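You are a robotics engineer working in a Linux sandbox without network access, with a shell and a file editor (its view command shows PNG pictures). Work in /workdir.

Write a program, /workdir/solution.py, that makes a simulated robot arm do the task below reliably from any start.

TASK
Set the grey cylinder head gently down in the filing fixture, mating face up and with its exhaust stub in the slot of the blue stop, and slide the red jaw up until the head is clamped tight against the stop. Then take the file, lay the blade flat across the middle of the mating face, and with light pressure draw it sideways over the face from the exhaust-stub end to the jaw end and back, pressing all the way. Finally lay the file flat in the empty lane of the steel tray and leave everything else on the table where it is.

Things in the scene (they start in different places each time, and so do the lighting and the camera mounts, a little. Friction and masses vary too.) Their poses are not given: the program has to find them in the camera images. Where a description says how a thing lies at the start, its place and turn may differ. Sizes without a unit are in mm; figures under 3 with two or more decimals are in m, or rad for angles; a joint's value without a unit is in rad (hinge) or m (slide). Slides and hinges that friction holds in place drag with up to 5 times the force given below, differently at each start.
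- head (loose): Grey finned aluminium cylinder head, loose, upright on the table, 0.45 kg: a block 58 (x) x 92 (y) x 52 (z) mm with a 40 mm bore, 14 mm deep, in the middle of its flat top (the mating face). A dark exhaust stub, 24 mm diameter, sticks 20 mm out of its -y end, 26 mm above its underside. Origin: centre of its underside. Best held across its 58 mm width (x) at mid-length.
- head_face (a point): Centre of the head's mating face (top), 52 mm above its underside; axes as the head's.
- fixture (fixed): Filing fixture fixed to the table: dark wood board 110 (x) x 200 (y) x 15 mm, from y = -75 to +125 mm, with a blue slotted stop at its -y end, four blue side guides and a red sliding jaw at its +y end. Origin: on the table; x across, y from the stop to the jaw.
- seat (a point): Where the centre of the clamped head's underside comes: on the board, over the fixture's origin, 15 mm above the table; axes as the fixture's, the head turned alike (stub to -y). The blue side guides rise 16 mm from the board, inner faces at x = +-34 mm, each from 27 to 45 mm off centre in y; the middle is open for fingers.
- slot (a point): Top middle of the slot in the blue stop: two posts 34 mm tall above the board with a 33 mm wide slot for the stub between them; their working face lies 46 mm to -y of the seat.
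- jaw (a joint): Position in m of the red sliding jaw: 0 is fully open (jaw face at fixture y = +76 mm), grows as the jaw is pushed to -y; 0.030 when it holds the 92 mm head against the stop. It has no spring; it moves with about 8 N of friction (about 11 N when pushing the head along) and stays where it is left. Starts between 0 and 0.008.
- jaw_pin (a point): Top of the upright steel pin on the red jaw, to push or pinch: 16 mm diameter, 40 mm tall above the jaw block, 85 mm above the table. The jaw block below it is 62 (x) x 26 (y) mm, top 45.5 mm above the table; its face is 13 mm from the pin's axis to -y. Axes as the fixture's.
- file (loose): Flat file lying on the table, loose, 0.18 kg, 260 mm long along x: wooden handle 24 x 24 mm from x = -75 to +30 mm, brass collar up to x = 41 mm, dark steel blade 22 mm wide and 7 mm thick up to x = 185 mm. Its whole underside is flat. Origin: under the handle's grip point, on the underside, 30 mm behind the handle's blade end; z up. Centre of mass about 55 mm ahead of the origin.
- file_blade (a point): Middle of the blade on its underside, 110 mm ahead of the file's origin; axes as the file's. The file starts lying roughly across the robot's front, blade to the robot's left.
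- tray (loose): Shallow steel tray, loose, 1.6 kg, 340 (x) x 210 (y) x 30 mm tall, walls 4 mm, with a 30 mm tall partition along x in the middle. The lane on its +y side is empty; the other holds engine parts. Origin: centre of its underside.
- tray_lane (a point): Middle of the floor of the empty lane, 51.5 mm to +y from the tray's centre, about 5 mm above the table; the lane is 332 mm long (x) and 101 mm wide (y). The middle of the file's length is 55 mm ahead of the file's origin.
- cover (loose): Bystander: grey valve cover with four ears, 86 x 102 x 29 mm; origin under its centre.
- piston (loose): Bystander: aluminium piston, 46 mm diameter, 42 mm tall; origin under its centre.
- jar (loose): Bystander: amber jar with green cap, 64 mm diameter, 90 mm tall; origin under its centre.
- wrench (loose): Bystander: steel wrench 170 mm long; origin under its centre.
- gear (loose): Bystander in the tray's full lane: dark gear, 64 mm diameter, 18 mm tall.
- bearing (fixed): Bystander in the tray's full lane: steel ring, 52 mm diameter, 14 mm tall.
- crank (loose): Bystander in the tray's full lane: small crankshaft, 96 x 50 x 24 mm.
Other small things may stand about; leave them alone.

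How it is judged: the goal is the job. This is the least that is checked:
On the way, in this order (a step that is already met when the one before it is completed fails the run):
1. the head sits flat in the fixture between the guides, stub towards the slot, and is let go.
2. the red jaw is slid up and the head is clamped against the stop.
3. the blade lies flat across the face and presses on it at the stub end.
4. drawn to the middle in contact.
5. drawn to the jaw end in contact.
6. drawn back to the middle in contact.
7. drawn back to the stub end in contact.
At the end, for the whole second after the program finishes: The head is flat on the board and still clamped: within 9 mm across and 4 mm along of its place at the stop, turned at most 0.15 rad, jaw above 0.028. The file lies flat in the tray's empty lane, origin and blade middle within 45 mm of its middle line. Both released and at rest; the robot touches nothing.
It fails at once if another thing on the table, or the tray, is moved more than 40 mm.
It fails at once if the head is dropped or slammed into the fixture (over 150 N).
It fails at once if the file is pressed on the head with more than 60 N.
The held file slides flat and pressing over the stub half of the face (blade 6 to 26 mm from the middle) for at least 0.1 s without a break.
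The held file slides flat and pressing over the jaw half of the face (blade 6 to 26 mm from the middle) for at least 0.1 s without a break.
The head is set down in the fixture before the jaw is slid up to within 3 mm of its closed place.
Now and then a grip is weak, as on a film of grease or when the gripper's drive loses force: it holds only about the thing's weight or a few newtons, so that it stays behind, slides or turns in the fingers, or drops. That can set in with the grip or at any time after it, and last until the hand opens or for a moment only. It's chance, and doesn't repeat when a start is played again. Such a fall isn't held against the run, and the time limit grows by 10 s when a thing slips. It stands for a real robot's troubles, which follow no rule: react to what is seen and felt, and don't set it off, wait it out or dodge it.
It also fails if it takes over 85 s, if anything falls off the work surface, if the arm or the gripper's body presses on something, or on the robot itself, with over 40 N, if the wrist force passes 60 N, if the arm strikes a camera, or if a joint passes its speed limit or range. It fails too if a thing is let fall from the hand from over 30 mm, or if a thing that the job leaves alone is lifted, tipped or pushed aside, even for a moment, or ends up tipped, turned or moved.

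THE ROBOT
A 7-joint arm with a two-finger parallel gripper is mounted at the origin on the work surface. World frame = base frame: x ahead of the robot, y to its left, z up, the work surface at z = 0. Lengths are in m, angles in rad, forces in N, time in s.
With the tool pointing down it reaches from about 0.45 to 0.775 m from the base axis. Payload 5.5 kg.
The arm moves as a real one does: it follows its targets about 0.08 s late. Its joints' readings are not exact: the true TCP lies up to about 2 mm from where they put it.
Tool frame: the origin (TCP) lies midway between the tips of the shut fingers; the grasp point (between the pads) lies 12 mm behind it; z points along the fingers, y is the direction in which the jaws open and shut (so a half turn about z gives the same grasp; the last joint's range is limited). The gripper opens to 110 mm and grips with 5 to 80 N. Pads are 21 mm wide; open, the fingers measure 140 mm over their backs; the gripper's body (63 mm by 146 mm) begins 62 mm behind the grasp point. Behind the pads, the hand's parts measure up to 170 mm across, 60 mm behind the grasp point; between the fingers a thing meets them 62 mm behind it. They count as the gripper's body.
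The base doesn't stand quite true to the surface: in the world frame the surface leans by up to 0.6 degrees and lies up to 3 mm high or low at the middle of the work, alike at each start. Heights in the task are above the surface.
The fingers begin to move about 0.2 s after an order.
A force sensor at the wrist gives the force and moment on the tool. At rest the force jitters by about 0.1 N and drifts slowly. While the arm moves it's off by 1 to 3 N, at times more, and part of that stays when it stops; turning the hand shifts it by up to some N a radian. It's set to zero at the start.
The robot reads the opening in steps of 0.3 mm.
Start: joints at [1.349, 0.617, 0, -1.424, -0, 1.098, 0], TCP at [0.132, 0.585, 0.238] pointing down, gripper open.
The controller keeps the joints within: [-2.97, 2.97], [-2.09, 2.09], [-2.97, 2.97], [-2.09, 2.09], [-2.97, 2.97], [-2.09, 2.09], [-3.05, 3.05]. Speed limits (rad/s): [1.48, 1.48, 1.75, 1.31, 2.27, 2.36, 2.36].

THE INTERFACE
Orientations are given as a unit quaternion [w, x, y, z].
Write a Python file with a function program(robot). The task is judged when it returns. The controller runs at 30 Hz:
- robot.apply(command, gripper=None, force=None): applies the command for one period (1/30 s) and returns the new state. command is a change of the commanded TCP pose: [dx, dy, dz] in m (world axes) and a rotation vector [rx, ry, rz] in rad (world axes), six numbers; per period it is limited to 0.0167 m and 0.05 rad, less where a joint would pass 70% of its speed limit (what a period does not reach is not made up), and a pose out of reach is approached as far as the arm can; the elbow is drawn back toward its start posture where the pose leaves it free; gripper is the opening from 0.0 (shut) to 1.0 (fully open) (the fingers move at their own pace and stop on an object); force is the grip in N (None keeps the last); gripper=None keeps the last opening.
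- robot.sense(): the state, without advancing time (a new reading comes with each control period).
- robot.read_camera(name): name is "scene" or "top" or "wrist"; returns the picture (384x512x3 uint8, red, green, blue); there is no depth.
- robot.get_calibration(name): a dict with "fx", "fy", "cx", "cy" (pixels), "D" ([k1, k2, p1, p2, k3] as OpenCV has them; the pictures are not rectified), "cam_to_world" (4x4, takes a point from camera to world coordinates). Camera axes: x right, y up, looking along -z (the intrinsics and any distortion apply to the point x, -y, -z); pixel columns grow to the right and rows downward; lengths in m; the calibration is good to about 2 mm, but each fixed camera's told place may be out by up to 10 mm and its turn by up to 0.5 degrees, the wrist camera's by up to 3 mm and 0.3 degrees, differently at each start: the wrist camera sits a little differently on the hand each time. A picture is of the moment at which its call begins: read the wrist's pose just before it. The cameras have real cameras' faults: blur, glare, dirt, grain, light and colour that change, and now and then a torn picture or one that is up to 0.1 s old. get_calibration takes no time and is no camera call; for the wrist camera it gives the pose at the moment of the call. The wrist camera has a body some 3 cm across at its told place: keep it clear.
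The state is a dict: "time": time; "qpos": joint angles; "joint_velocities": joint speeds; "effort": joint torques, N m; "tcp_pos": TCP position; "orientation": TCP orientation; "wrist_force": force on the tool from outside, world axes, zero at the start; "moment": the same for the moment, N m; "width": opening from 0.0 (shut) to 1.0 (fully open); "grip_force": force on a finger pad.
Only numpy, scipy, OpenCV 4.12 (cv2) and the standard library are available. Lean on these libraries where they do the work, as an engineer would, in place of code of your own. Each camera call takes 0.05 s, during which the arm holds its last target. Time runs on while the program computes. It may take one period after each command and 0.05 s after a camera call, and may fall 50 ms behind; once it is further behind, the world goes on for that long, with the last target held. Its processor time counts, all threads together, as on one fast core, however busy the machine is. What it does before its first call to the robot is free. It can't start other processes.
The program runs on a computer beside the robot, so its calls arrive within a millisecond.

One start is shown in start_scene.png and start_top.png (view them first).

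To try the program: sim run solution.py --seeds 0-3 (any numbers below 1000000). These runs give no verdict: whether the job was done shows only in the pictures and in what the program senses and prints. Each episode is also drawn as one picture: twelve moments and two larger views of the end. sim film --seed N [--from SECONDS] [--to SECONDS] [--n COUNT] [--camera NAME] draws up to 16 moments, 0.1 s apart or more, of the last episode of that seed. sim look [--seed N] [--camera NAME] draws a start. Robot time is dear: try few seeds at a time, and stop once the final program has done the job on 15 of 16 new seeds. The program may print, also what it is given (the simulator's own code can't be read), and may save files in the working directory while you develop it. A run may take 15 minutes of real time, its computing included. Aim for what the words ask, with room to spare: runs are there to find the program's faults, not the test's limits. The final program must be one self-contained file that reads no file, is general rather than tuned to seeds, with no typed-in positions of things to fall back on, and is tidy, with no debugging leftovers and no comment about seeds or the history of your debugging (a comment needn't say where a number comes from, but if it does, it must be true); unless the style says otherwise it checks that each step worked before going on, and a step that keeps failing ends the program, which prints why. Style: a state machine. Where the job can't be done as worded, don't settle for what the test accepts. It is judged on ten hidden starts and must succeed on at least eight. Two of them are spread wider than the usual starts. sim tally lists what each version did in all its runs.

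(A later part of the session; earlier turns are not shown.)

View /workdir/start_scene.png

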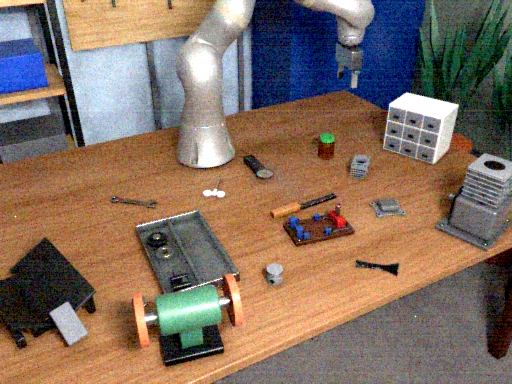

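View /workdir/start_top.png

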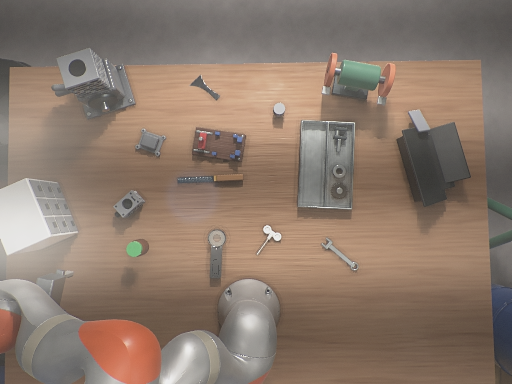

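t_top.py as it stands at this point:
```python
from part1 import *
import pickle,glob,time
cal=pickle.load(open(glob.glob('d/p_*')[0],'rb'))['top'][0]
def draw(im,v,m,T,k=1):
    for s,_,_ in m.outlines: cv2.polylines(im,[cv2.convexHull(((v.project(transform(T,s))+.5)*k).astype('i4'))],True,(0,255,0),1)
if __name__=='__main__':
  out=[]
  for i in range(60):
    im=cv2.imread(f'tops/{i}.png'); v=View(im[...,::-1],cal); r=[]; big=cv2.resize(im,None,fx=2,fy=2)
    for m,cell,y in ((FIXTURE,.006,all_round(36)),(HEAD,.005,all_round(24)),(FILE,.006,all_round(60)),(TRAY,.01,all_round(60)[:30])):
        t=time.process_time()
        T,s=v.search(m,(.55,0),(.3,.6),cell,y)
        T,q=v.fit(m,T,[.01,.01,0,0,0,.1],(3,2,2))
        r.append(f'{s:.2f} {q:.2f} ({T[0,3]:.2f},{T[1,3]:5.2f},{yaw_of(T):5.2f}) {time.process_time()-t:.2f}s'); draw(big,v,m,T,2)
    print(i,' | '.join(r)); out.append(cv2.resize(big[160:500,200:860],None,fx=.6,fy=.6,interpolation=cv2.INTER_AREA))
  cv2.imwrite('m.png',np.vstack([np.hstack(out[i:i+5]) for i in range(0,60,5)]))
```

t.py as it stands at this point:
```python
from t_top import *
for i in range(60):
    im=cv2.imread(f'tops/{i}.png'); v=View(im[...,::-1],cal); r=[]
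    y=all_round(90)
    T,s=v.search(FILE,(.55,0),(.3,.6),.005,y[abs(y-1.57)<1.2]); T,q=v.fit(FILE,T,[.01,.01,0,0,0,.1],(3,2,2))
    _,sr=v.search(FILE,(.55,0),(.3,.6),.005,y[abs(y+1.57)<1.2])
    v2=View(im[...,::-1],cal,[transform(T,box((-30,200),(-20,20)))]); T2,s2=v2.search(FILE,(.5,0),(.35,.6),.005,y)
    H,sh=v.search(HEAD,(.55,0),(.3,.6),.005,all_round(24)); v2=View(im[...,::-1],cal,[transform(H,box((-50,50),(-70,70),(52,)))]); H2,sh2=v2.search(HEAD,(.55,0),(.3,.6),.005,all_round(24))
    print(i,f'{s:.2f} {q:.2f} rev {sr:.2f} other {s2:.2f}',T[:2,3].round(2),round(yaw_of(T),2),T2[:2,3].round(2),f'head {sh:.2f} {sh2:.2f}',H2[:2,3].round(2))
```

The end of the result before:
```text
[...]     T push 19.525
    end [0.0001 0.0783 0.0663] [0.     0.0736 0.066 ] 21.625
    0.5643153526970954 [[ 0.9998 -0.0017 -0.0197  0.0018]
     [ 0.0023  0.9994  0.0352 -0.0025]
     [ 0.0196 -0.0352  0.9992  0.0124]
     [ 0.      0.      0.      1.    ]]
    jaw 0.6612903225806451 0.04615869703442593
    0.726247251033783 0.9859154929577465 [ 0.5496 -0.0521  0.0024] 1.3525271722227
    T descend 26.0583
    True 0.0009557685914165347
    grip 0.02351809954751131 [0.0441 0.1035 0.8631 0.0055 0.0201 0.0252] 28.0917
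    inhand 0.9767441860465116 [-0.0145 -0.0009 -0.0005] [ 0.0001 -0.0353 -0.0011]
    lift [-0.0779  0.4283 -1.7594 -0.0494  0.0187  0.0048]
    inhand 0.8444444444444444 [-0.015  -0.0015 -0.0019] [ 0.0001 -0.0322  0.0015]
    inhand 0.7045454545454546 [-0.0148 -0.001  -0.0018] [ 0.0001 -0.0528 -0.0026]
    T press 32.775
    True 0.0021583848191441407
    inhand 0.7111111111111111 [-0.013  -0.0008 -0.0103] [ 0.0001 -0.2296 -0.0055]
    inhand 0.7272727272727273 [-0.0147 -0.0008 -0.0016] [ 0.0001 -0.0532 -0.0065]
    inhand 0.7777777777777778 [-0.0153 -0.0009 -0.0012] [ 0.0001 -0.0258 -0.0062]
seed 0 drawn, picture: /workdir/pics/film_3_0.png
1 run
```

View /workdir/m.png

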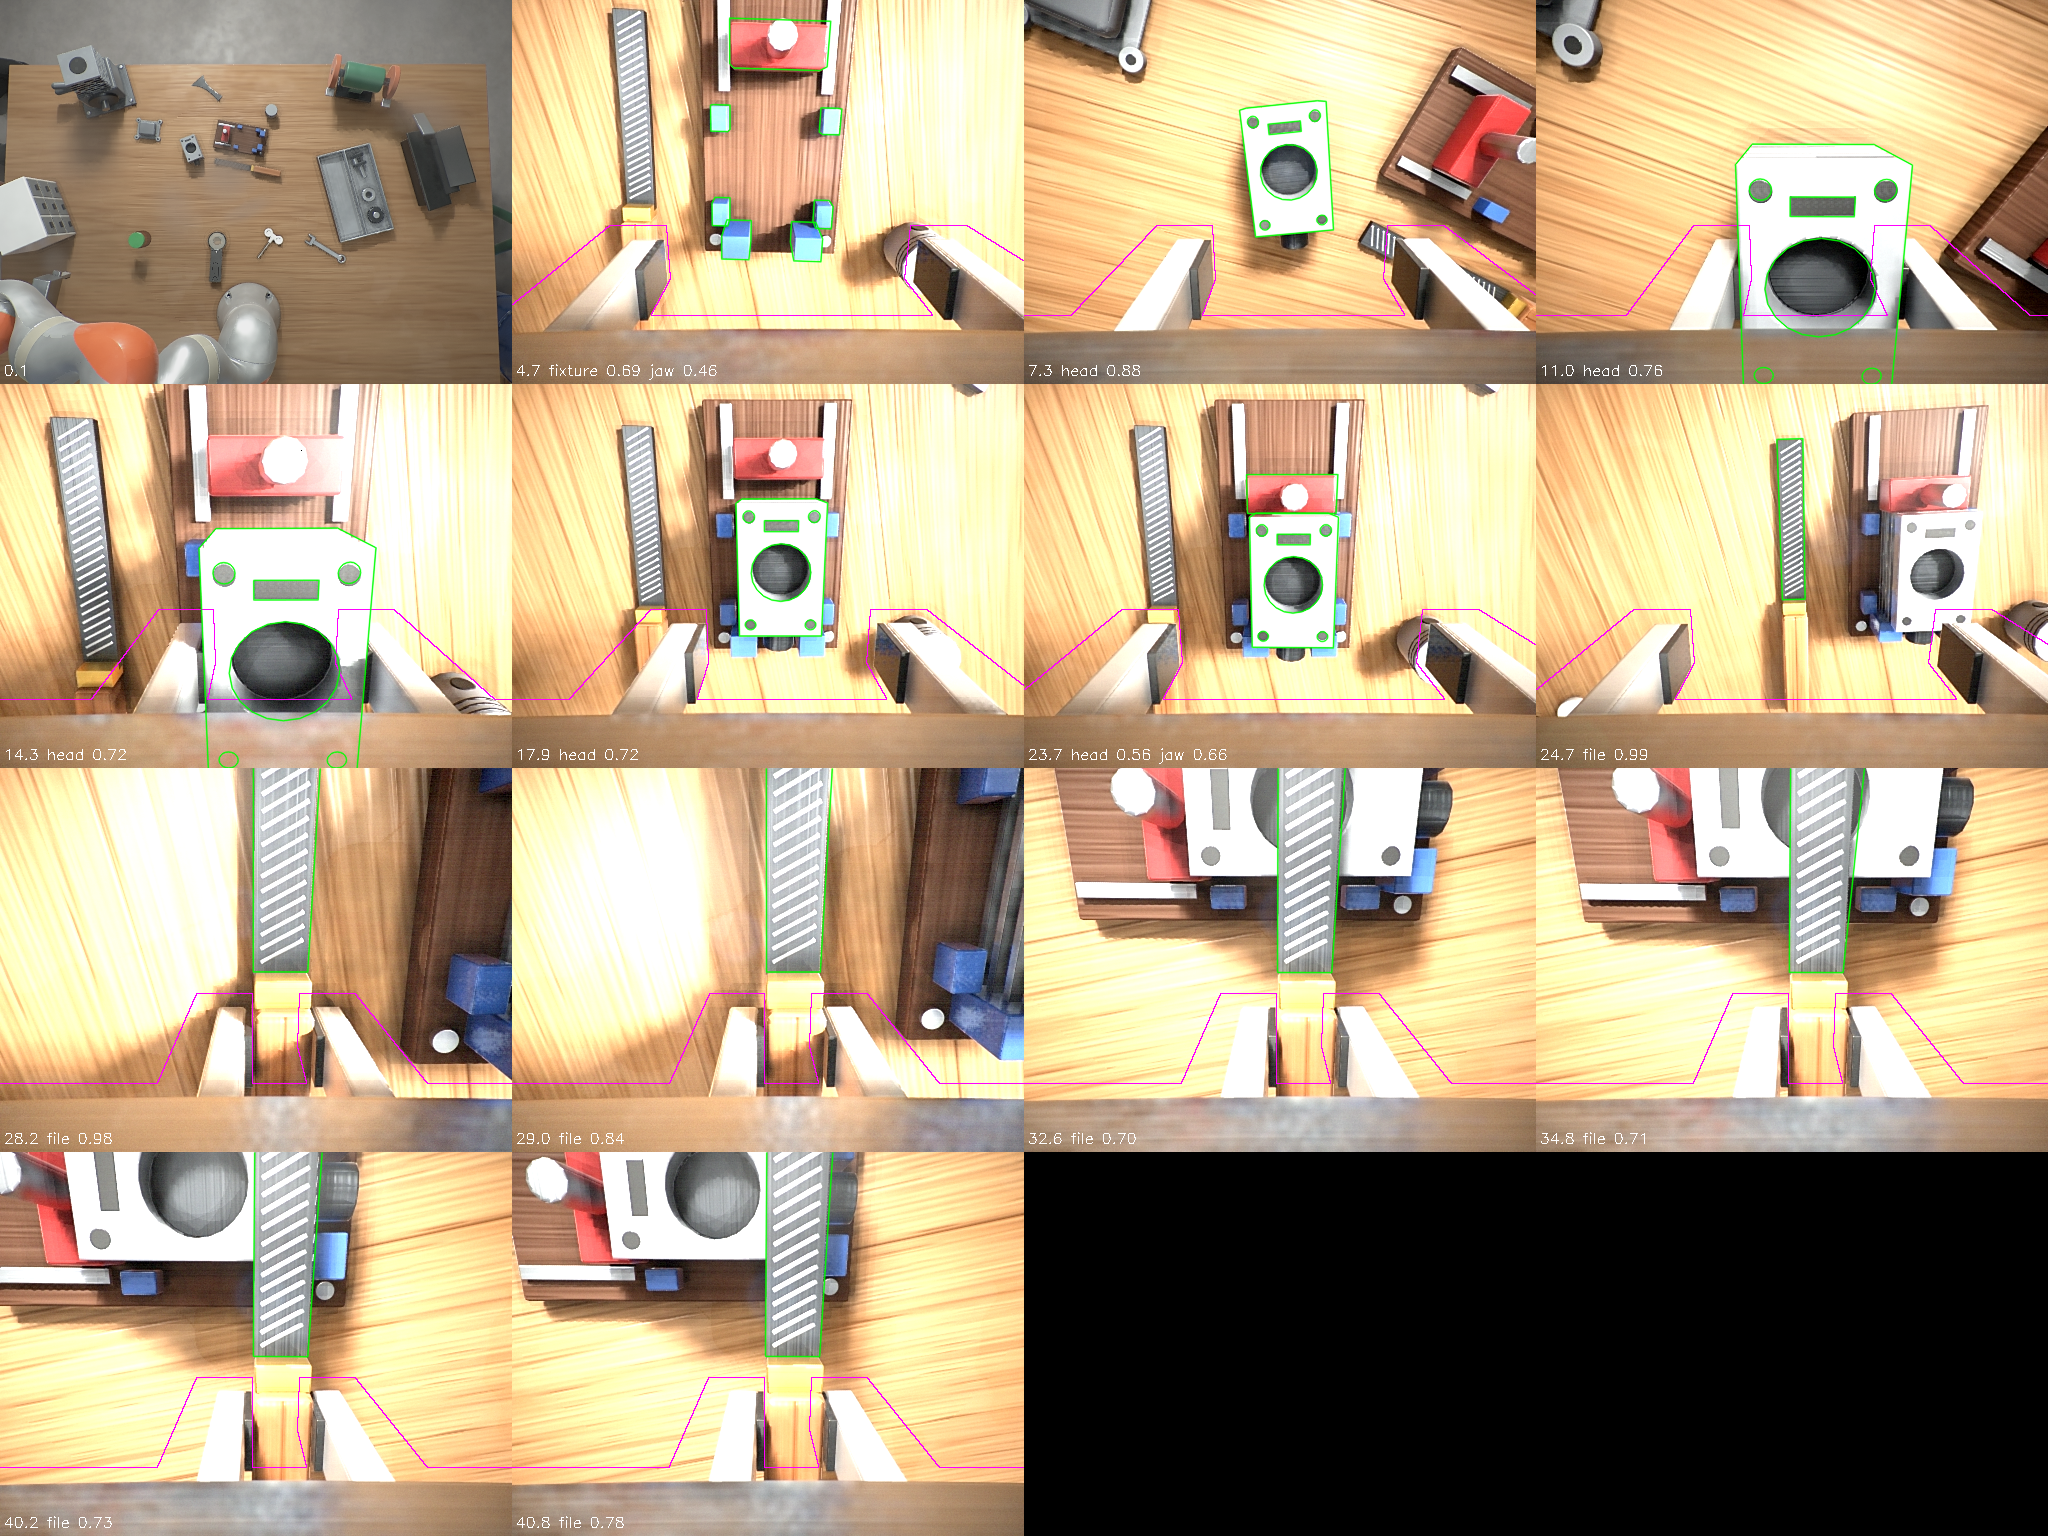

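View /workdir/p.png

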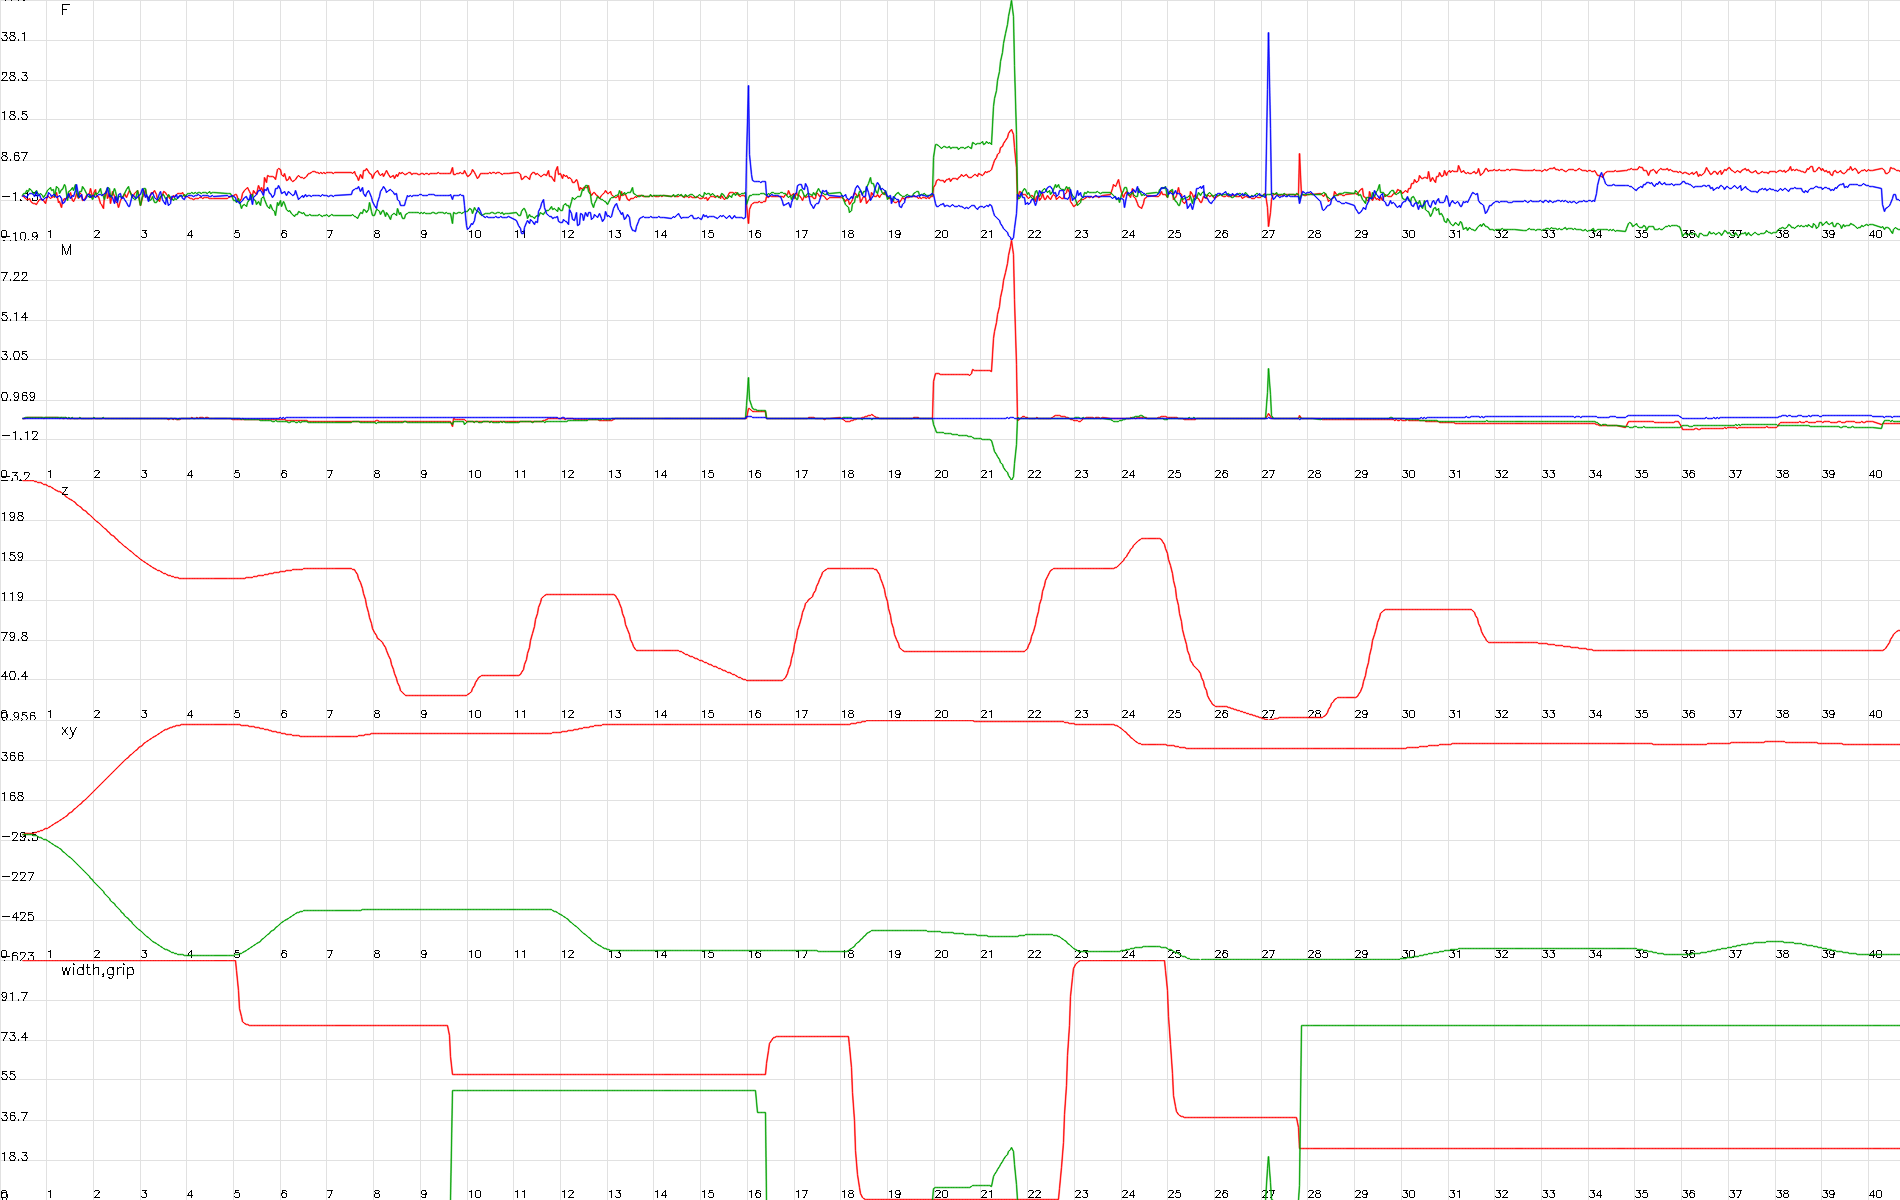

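```bash
cd /workdir; python3 show.py $(ls d/r_* | tail -1) 27.5 42; python3 - <<'E'
import pickle,glob,numpy as np
np.set_printoptions(precision=2,suppress=True,linewidth=200)
log,v=pickle.load(open(sorted(glob.glob('d/r_*'))[-1],'rb'))
for a,b in ((15.8,16.2),(19.8,20.1),(21.1,21.8),(27,27.3),(33.9,34.5)):
    for c,k,s in log:
        if a<s['time']<b: print(round(s['time'],2),c[:3]*1e3,s['tcp_pos']*1e3,s['wrist_force'],s['moment'],round(s['grip_force'],1))
    print()
E
sim film --seed 0 --from 20 --to 37 --n 4
```

View /workdir/p.png

View /workdir/pics/film_3_0.png

```text
15.82 [ 0.    0.   -0.67] [674.7   10.14  43.33] [-0.1   0.24 -5.3 ] [0.02 0.01 0.01] 50.0
15.85 [ 0.    0.   -0.67] [674.71  10.13  42.67] [-0.3   0.31 -5.32] [ 0.01  0.02 -0.  ] 50.0
15.88 [ 0.    0.   -0.67] [674.7   10.14  42.  ] [ 0.09  0.39 -5.48] [ 0.02  0.02 -0.  ] 50.0
15.92 [ 0.    0.   -0.67] [674.71  10.13  41.34] [ 0.01  0.53 -5.76] [0.02 0.01 0.01] 50.0
15.95 [ 0.    0.   -0.67] [674.71  10.14  40.67] [-0.19  0.81 -5.43] [0.02 0.02 0.  ] 50.0
15.98 [ 0.    0.   -0.67] [674.71  10.12  40.03] [-2.19 -2.24  9.3 ] [0.01 0.7  0.12] 50.0
16.02 [0.   0.   1.26] [674.78  10.07  39.85] [-6.8  -0.81 26.86] [0.55 2.12 0.11] 50.0
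16.05 [0. 0. 0.] [674.88  10.11  40.01] [-3.34 -0.12 10.06] [0.54 0.97 0.11] 50.0
16.08 [0. 0. 0.] [674.89  10.16  40.09] [-2.33  0.03  5.16] [0.43 0.68 0.1 ] 50.0
16.12 [0. 0. 0.] [674.88  10.18  40.12] [-1.9   0.32  3.72] [0.4  0.53 0.08] 50.0
16.15 [0. 0. 0.] [674.88  10.17  40.12] [-1.79  0.24  3.39] [0.38 0.48 0.07] 50.0
16.18 [0. 0. 0.] [674.88  10.18  40.12] [-1.81  0.23  3.47] [0.39 0.46 0.07] 50.0

19.82 [-0.14 -0.65  0.  ] [694.74 106.03  68.43] [-0.64 -0.01 -0.29] [0.01 0.01 0.  ] 0.0
19.86 [-0.14 -0.65  0.  ] [694.6  105.38  68.43] [-0.51 -0.14 -0.39] [0.01 0.01 0.  ] 0.0
19.89 [-0.14 -0.65  0.  ] [694.47 104.73  68.43] [-0.8   0.02 -0.15] [0.02 0.   0.  ] 0.0
19.93 [-0.14 -0.65  0.  ] [694.33 104.07  68.43] [-0.34  0.07  0.26] [0.02 0.01 0.  ] 0.0
19.96 [-0.14 -0.65  0.  ] [694.2  103.42  68.43] [-0.28  0.13  0.46] [0.03 0.01 0.01] 0.0
19.99 [-0.14 -0.65  0.  ] [694.09 102.83  68.44] [1.87 9.23 0.21] [ 1.94 -0.32 -0.02] 5.2
20.02 [-0.14 -0.65  0.  ] [694.06 102.71  68.49] [ 2.73 12.5  -1.92] [ 2.35 -0.59 -0.01] 5.9
20.06 [-0.14 -0.65  0.  ] [693.98 102.39  68.5 ] [ 3.62 12.45 -2.81] [ 2.35 -0.71 -0.01] 5.9
20.09 [-0.14 -0.65  0.  ] [693.86 101.84  68.5 ] [ 3.92 12.13 -2.64] [ 2.33 -0.73 -0.  ] 5.9

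21.12 [-0.14 -0.65  0.  ] [689.85  81.74  68.56] [ 5.64 13.19 -2.55] [ 2.5  -1.09  0.01] 6.4
21.16 [-0.14 -0.65  0.  ] [689.71  81.09  68.56] [ 5.75 12.83 -2.66] [ 2.5  -1.11  0.01] 6.4
21.19 [-0.14 -0.65  0.  ] [689.58  80.44  68.55] [ 5.81 12.84 -2.17] [ 2.5  -1.11  0.02] 6.4
21.23 [-0.05 -0.26  0.  ] [689.46  79.79  68.56] [ 6.27 12.37 -2.48] [ 2.47 -1.12  0.02] 6.4
21.26 [-0.05 -0.26  0.  ] [689.41  79.5   68.58] [ 7.82 21.85 -4.09] [ 4.18 -1.51  0.01] 10.7
21.29 [-0.05 -0.26  0.  ] [689.39  79.47  68.59] [ 8.63 23.7  -5.  ] [ 4.53 -1.7   0.01] 11.7
21.32 [-0.05 -0.26  0.  ] [689.38  79.41  68.6 ] [ 9.35 25.72 -5.54] [ 5.   -1.85  0.02] 12.9
21.36 [-0.05 -0.26  0.  ] [689.36  79.36  68.61] [10.   28.13 -5.72] [ 5.44 -2.    0.01] 14.0
21.39 [-0.05 -0.26  0.  ] [689.35  79.31  68.63] [10.62 30.32 -6.27] [ 5.87 -2.14  0.01] 15.2
21.43 [-0.05 -0.26  0.  ] [689.34  79.27  68.64] [11.65 32.79 -6.89] [ 6.31 -2.29  0.02] 16.3
21.46 [-0.05 -0.26  0.  ] [689.32  79.2   68.64] [12.1  35.08 -7.64] [ 6.76 -2.41  0.02] 17.5
21.49 [-0.05 -0.26  0.  ] [689.31  79.15  68.65] [12.67 37.21 -8.07] [ 7.2  -2.55  0.02] 18.6
21.52 [-0.05 -0.26  0.  ] [689.29  79.1   68.65] [13.5  39.7  -8.58] [ 7.64 -2.7   0.03] 19.8
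21.56 [-0.05 -0.26  0.  ] [689.28  79.06  68.67] [14.24 41.77 -9.11] [ 8.08 -2.83  0.03] 20.9
21.59 [-0.05 -0.26  0.  ] [689.27  79.    68.68] [15.06 43.84 -9.8 ] [ 8.52 -2.97  0.02] 22.1
21.62 [-0.05 -0.26  0.  ] [689.26  78.94  68.69] [ 15.8   46.21 -10.25] [ 8.96 -3.11  0.03] 23.2
21.66 [0.13 0.65 0.  ] [689.25  78.92  68.7 ] [ 16.16  47.88 -10.93] [ 9.31 -3.2   0.03] 24.2
21.69 [0.35 1.68 0.  ] [689.22  79.12  68.69] [ 14.93  43.81 -10.4 ] [ 8.54 -3.    0.04] 22.2
21.73 [0.47 2.3  0.  ] [689.28  79.42  68.66] [11.74 31.82 -8.13] [ 6.23 -2.33  0.03] 16.1
21.76 [0.52 2.5  0.  ] [689.37  79.85  68.61] [ 6.87 14.86 -4.49] [ 2.81 -1.37  0.03] 7.3
21.79 [0.47 2.3  0.  ] [689.47  80.42  68.54] [-1.04 -0.77  0.29] [-0.1   0.07 -0.  ] 0.0

27.02 [ 0.   0.  -0.5] [552.82 -37.47   2.54] [-0.06 -0.18 -0.04] [ 0.02 -0.    0.  ] 0.0
27.06 [ 0.   0.  -0.5] [552.81 -37.46   2.04] [ 0.16  0.14 -0.16] [ 0.02 -0.    0.  ] 0.0
27.09 [ 0.   0.  -0.5] [552.83 -37.47   1.54] [ 0.48  0.08 -0.42] [0.02 0.   0.  ] 0.0
27.12 [ 0.   0.  -0.5] [552.82 -37.47   1.06] [-3.03  0.25 25.89] [0.15 1.38 0.01] 14.3
27.16 [0.   0.   1.12] [552.84 -37.47   0.96] [-7.52  0.29 39.92] [0.27 2.59 0.04] 20.0
27.19 [0.   0.   0.31] [552.83 -37.48   1.11] [-4.23  0.34 16.44] [0.12 1.27 0.01] 8.1
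27.23 [0.   0.   0.69] [552.83 -37.47   1.24] [-1.    0.35  0.19] [0.03 0.16 0.  ] 0.4
27.26 [0.   0.   0.69] [552.82 -37.47   1.52] [ 0.39  0.35 -0.97] [ 0.02 -0.01  0.  ] 0.0
27.29 [0.   0.   0.31] [552.81 -37.47   2.01] [ 0.25  0.31 -0.72] [ 0.03 -0.    0.01] 0.0

33.91 [ 0.   0.  -0.2] [580.78  20.55  71.14] [ 6.19 -8.67 -1.19] [-0.26 -0.13  0.09] 79.9
33.94 [ 0.   0.  -0.2] [580.78  20.55  70.94] [ 6.01 -8.45 -1.48] [-0.27 -0.13  0.09] 79.9
33.98 [ 0.   0.  -0.2] [580.77  20.55  70.74] [ 5.82 -8.73 -1.52] [-0.27 -0.13  0.08] 79.9
34.01 [ 0.   0.  -0.2] [580.77  20.54  70.54] [ 6.02 -8.66 -1.32] [-0.26 -0.14  0.09] 79.9
34.04 [ 0.   0.  -0.2] [580.77  20.55  70.34] [ 6.21 -8.63 -1.23] [-0.27 -0.14  0.09] 79.9
34.08 [ 0.   0.  -0.2] [580.78  20.55  70.14] [ 5.93 -8.29 -1.56] [-0.26 -0.13  0.08] 79.9
34.11 [ 0.   0.  -0.2] [580.77  20.54  69.94] [ 5.82 -8.22 -1.32] [-0.27 -0.13  0.09] 79.9
34.14 [ 0.   0.  -0.2] [580.77  20.56  69.74] [ 6.05 -8.77 -1.44] [-0.27 -0.13  0.09] 79.9
34.17 [ 0.   0.  -0.2] [580.78  20.55  69.54] [ 5.32 -8.54  0.4 ] [-0.29 -0.18  0.09] 79.9
34.21 [ 0.   0.  -0.2] [580.82  20.54  69.39] [ 4.99 -8.29  2.36] [-0.33 -0.23  0.08] 79.9
34.24 [ 0.   0.  -0.2] [580.88  20.55  69.24] [ 4.81 -8.38  4.38] [-0.36 -0.3   0.07] 79.9
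34.27 [0.   0.   0.47] [580.94  20.54  69.12] [ 4.68 -8.45  5.59] [-0.38 -0.34  0.07] 79.9
34.31 [0. 0. 0.] [580.94  20.55  69.15] [ 4.47 -8.24  4.98] [-0.38 -0.31  0.07] 79.9
34.34 [0. 0. 0.] [580.95  20.54  69.25] [ 5.4  -8.28  3.74] [-0.37 -0.3   0.08] 79.9
34.38 [0. 0. 0.] [580.96  20.53  69.31] [ 5.6  -8.47  2.86] [-0.36 -0.32  0.07] 79.9
34.41 [0. 0. 0.] [580.96  20.54  69.32] [ 5.82 -8.37  2.53] [-0.35 -0.35  0.08] 79.9
34.44 [0. 0. 0.] [580.97  20.54  69.33] [ 5.94 -8.63  2.46] [-0.35 -0.37  0.08] 79.9
34.48 [0. 0. 0.] [580.96  20.54  69.32] [ 5.91 -8.44  2.41] [-0.36 -0.37  0.09] 79.9

picture: /workdir/pics/part_0_0.png
```

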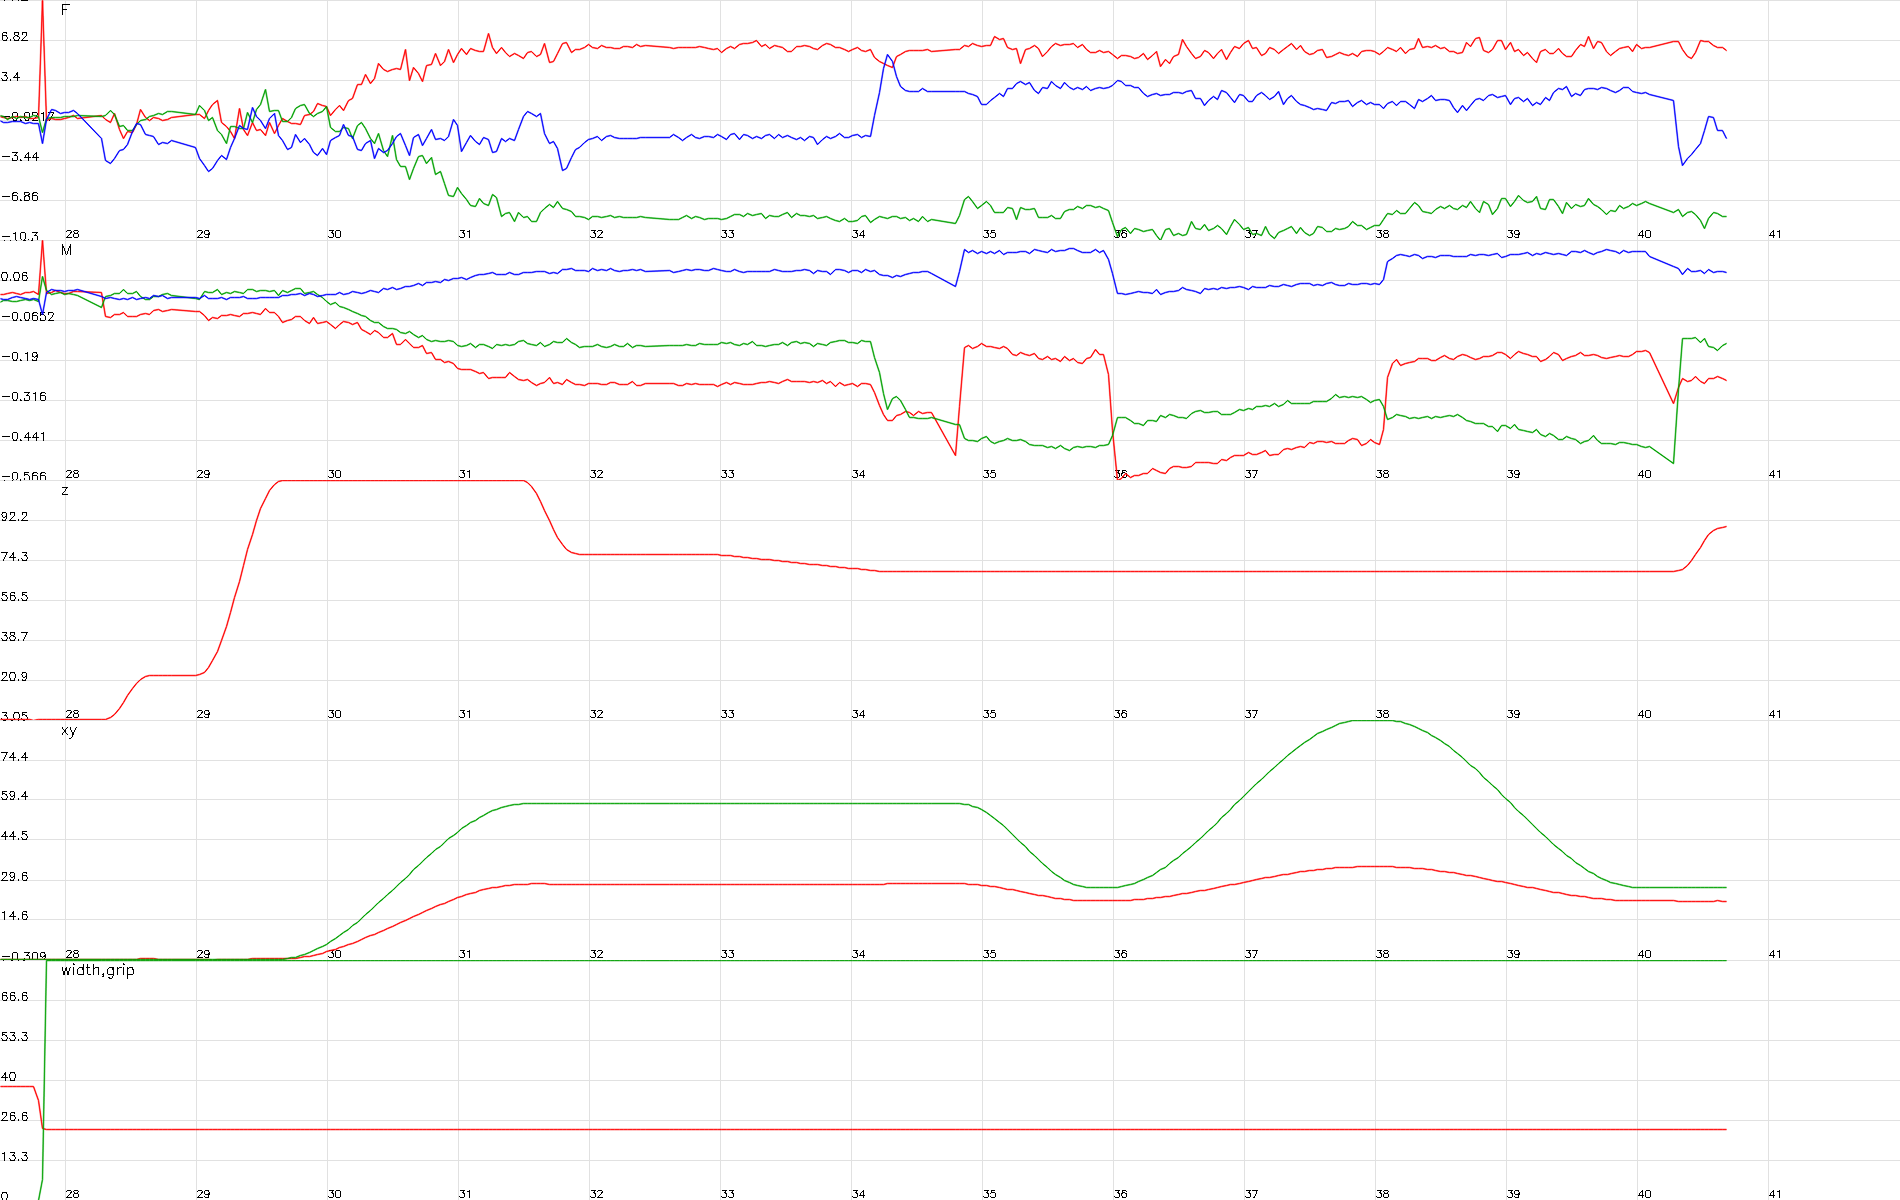

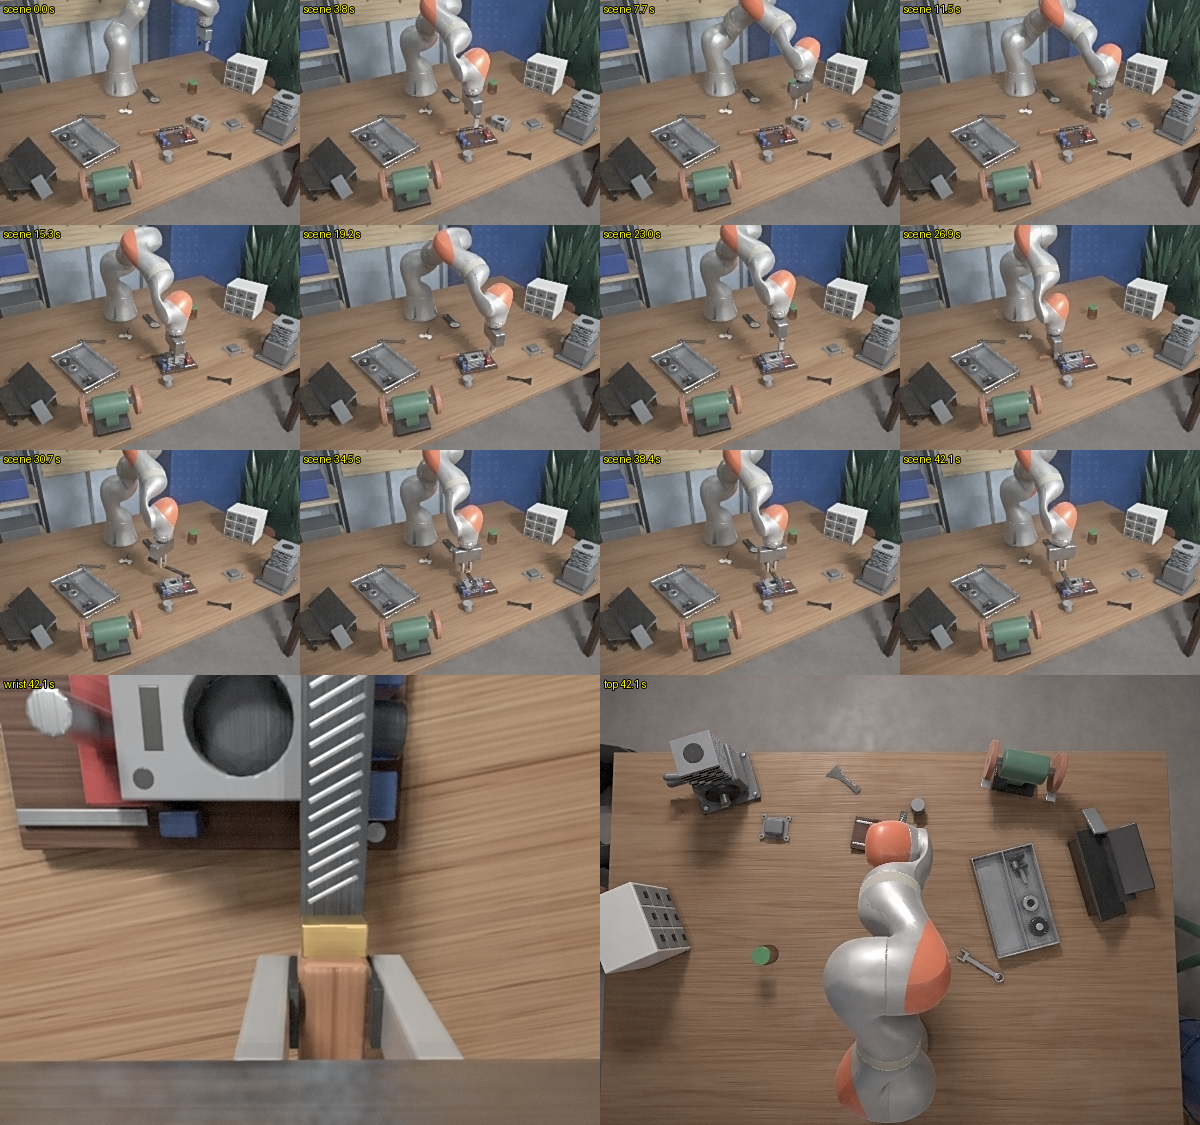

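```bash
cd /workdir; for s in $(seq 60 159); do f=$(sim look --seed $s --camera top | sed 's/picture: //'); mv $f tops/$s.png; done; cat > t.py <<'E'
from t_top import *
np.set_printoptions(precision=3,suppress=True,linewidth=200)
R=[]
for i in range(160):
    im=cv2.imread(f'tops/{i}.png'); v=View(im[...,::-1],cal); y=all_round(90); P=[];S=[]
    for m,cell,yy in ((FIXTURE,.006,all_round(36)),(HEAD,.005,all_round(24)),(FILE,.005,y[abs(y-1.57)<1.2]),(TRAY,.01,all_round(60)[:30])):
        T,s=v.search(m,(.55,0),(.3,.6),cell,yy); T,q=v.fit(m,T,[.01,.01,0,0,0,.1],(3,2,2)); P.append(T); S+=[s,q]
    fx,hd,fl,tr=P
    g=relative(fx,fl@pose(.018))[:2,3]; gap=np.linalg.norm(np.maximum(np.abs(g-[0,.025])-[.055,.1],0))
    g=relative(tr,fl@pose(.018))[:2,3]; gap2=np.linalg.norm(np.maximum(np.abs(g)-[.17,.105],0))
    sd=[v.brightness(tr,box((-150,150),(k*20,k*85),(5,))).std() for k in (1,-1)]
    if sd[0]>sd[1]: tr=tr@pose(yaw=np.pi)
    R.append(S+[gap,gap2,max(sd)/min(sd),yaw_of(tr),yaw_of(fx),yaw_of(fl),np.hypot(*fx[:2,3]),np.hypot(*hd[:2,3]),np.hypot(*transform(fl,[.018,0,0])[:2]),np.hypot(*transform(tr,[-.037,.05,0])[:2]),*relative(fx,hd)[:2,3]])
R=np.array(R)
for n,c in zip('fs fq hs hq fls flq ts tq gap gaptray laneratio tryaw fxyaw flyaw rfx rhd rfl rtr hx hy'.split(),R.T): print(n,np.sort(c)[:4],np.sort(c)[-3:],np.argsort(c)[:3],np.argsort(c)[-2:])
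log,views=pickle.load(open(sorted(glob.glob('d/r_*'))[-1],'rb'))
def hand(s):
    T=np.eye(4);T[:3,:3]=Rotation.from_quat(s['orientation'],scalar_first=True).as_matrix();T[:3,3]=s['tcp_pos'];return T@np.diag([-1.,1,-1,1])
def teeth(r,p):
    v=View(r['pic'],*r['args']); x,y=np.meshgrid(np.arange(32,95,.5),np.arange(-7,7.1,1))
    a=v.sample(LIGHT,v.project(transform(hand(r['state'])@pose(0,0,.012)@rigid([0,0,0,0,p,0]),np.dstack([x,y-1,x*0-7])*1e-3)))
    return a-cv2.blur(a,(15,1))
ref=teeth(views[8],0); ps=np.arange(-.1,.101,.02)
for r in views[8:]: print(r['t'],np.array([np.corrcoef(teeth(r,p).ravel(),ref.ravel())[0,1] for p in ps]))
E
OMP_NUM_THREADS=1 python3 t.py
```

```text
fs [0.602 0.611 0.619 0.635] [0.801 0.808 0.817] [156 143  38] [15 99]
fq [0.861 0.889 0.889 0.889] [0.972 0.972 0.972] [ 5 46 58] [128 149]
hs [0.754 0.757 0.774 0.777] [0.91  0.918 0.921] [122 151 158] [112  50]
hq [0.87  0.87  0.871 0.886] [1. 1. 1.] [  6 153  90] [ 44 144]
fls [0.701 0.747 0.762 0.768] [0.881 0.882 0.882] [  0 117 156] [42 98]
flq [0.864 0.864 0.864 0.864] [1. 1. 1.] [ 2  9 25] [150 158]
ts [0.873 0.906 0.927 0.927] [1.013 1.014 1.014] [ 98 123  97] [ 53 157]
tq [0.648 0.662 0.662 0.662] [1. 1. 1.] [26  2 25] [157 158]
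gap [0.042 0.045 0.046 0.049] [0.217 0.246 0.257] [ 37 101  99] [34 90]
gaptray [0.069 0.074 0.115 0.119] [0.406 0.428 0.43 ] [  6 129  69] [ 80 155]
laneratio [1.405 1.551 1.636 1.644] [5.093 6.131 6.268] [123  63  13] [119  56]
tryaw [-0.431 -0.43  -0.425 -0.409] [0.442 0.459 0.538] [ 14 142  71] [86  4]
fxyaw [-0.217 -0.215 -0.205 -0.204] [0.201 0.206 0.214] [89 94 79] [116  44]
flyaw [0.831 0.915 0.947 0.984] [2.066 2.149 2.158] [129  66  77] [ 68 148]
rfx [0.508 0.534 0.54  0.545] [0.728 0.729 0.736] [ 99 121  60] [ 41 116]
rhd [0.447 0.466 0.47  0.472] [0.719 0.722 0.722] [ 31 146  70] [ 10 104]
rfl [0.411 0.418 0.422 0.426] [0.602 0.603 0.609] [121  28 127] [99 73]
rtr [0.454 0.469 0.469 0.488] [0.68  0.684 0.69 ] [ 40  58 101] [17 91]
hx [-0.341 -0.317 -0.317 -0.313] [0.039 0.145 0.177] [ 12 122 123] [99 60]
hy [0.075 0.132 0.137 0.146] [0.496 0.545 0.556] [ 94 116 139] [ 48 111]
28.2417 [0.745 0.823 0.886 0.939 0.982 1.    0.98  0.929 0.855 0.77  0.685]
28.9583 [0.731 0.808 0.872 0.928 0.974 0.996 0.978 0.924 0.847 0.76  0.674]
32.575 [0.722 0.79  0.851 0.902 0.94  0.957 0.943 0.895 0.823 0.73  0.625]
34.7583 [0.734 0.802 0.861 0.909 0.944 0.956 0.937 0.888 0.815 0.723 0.62 ]
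40.2417 [0.73  0.8   0.862 0.912 0.948 0.958 0.936 0.883 0.806 0.712 0.608]
40.825 [0.717 0.788 0.85  0.903 0.943 0.961 0.945 0.896 0.821 0.727 0.621]
```

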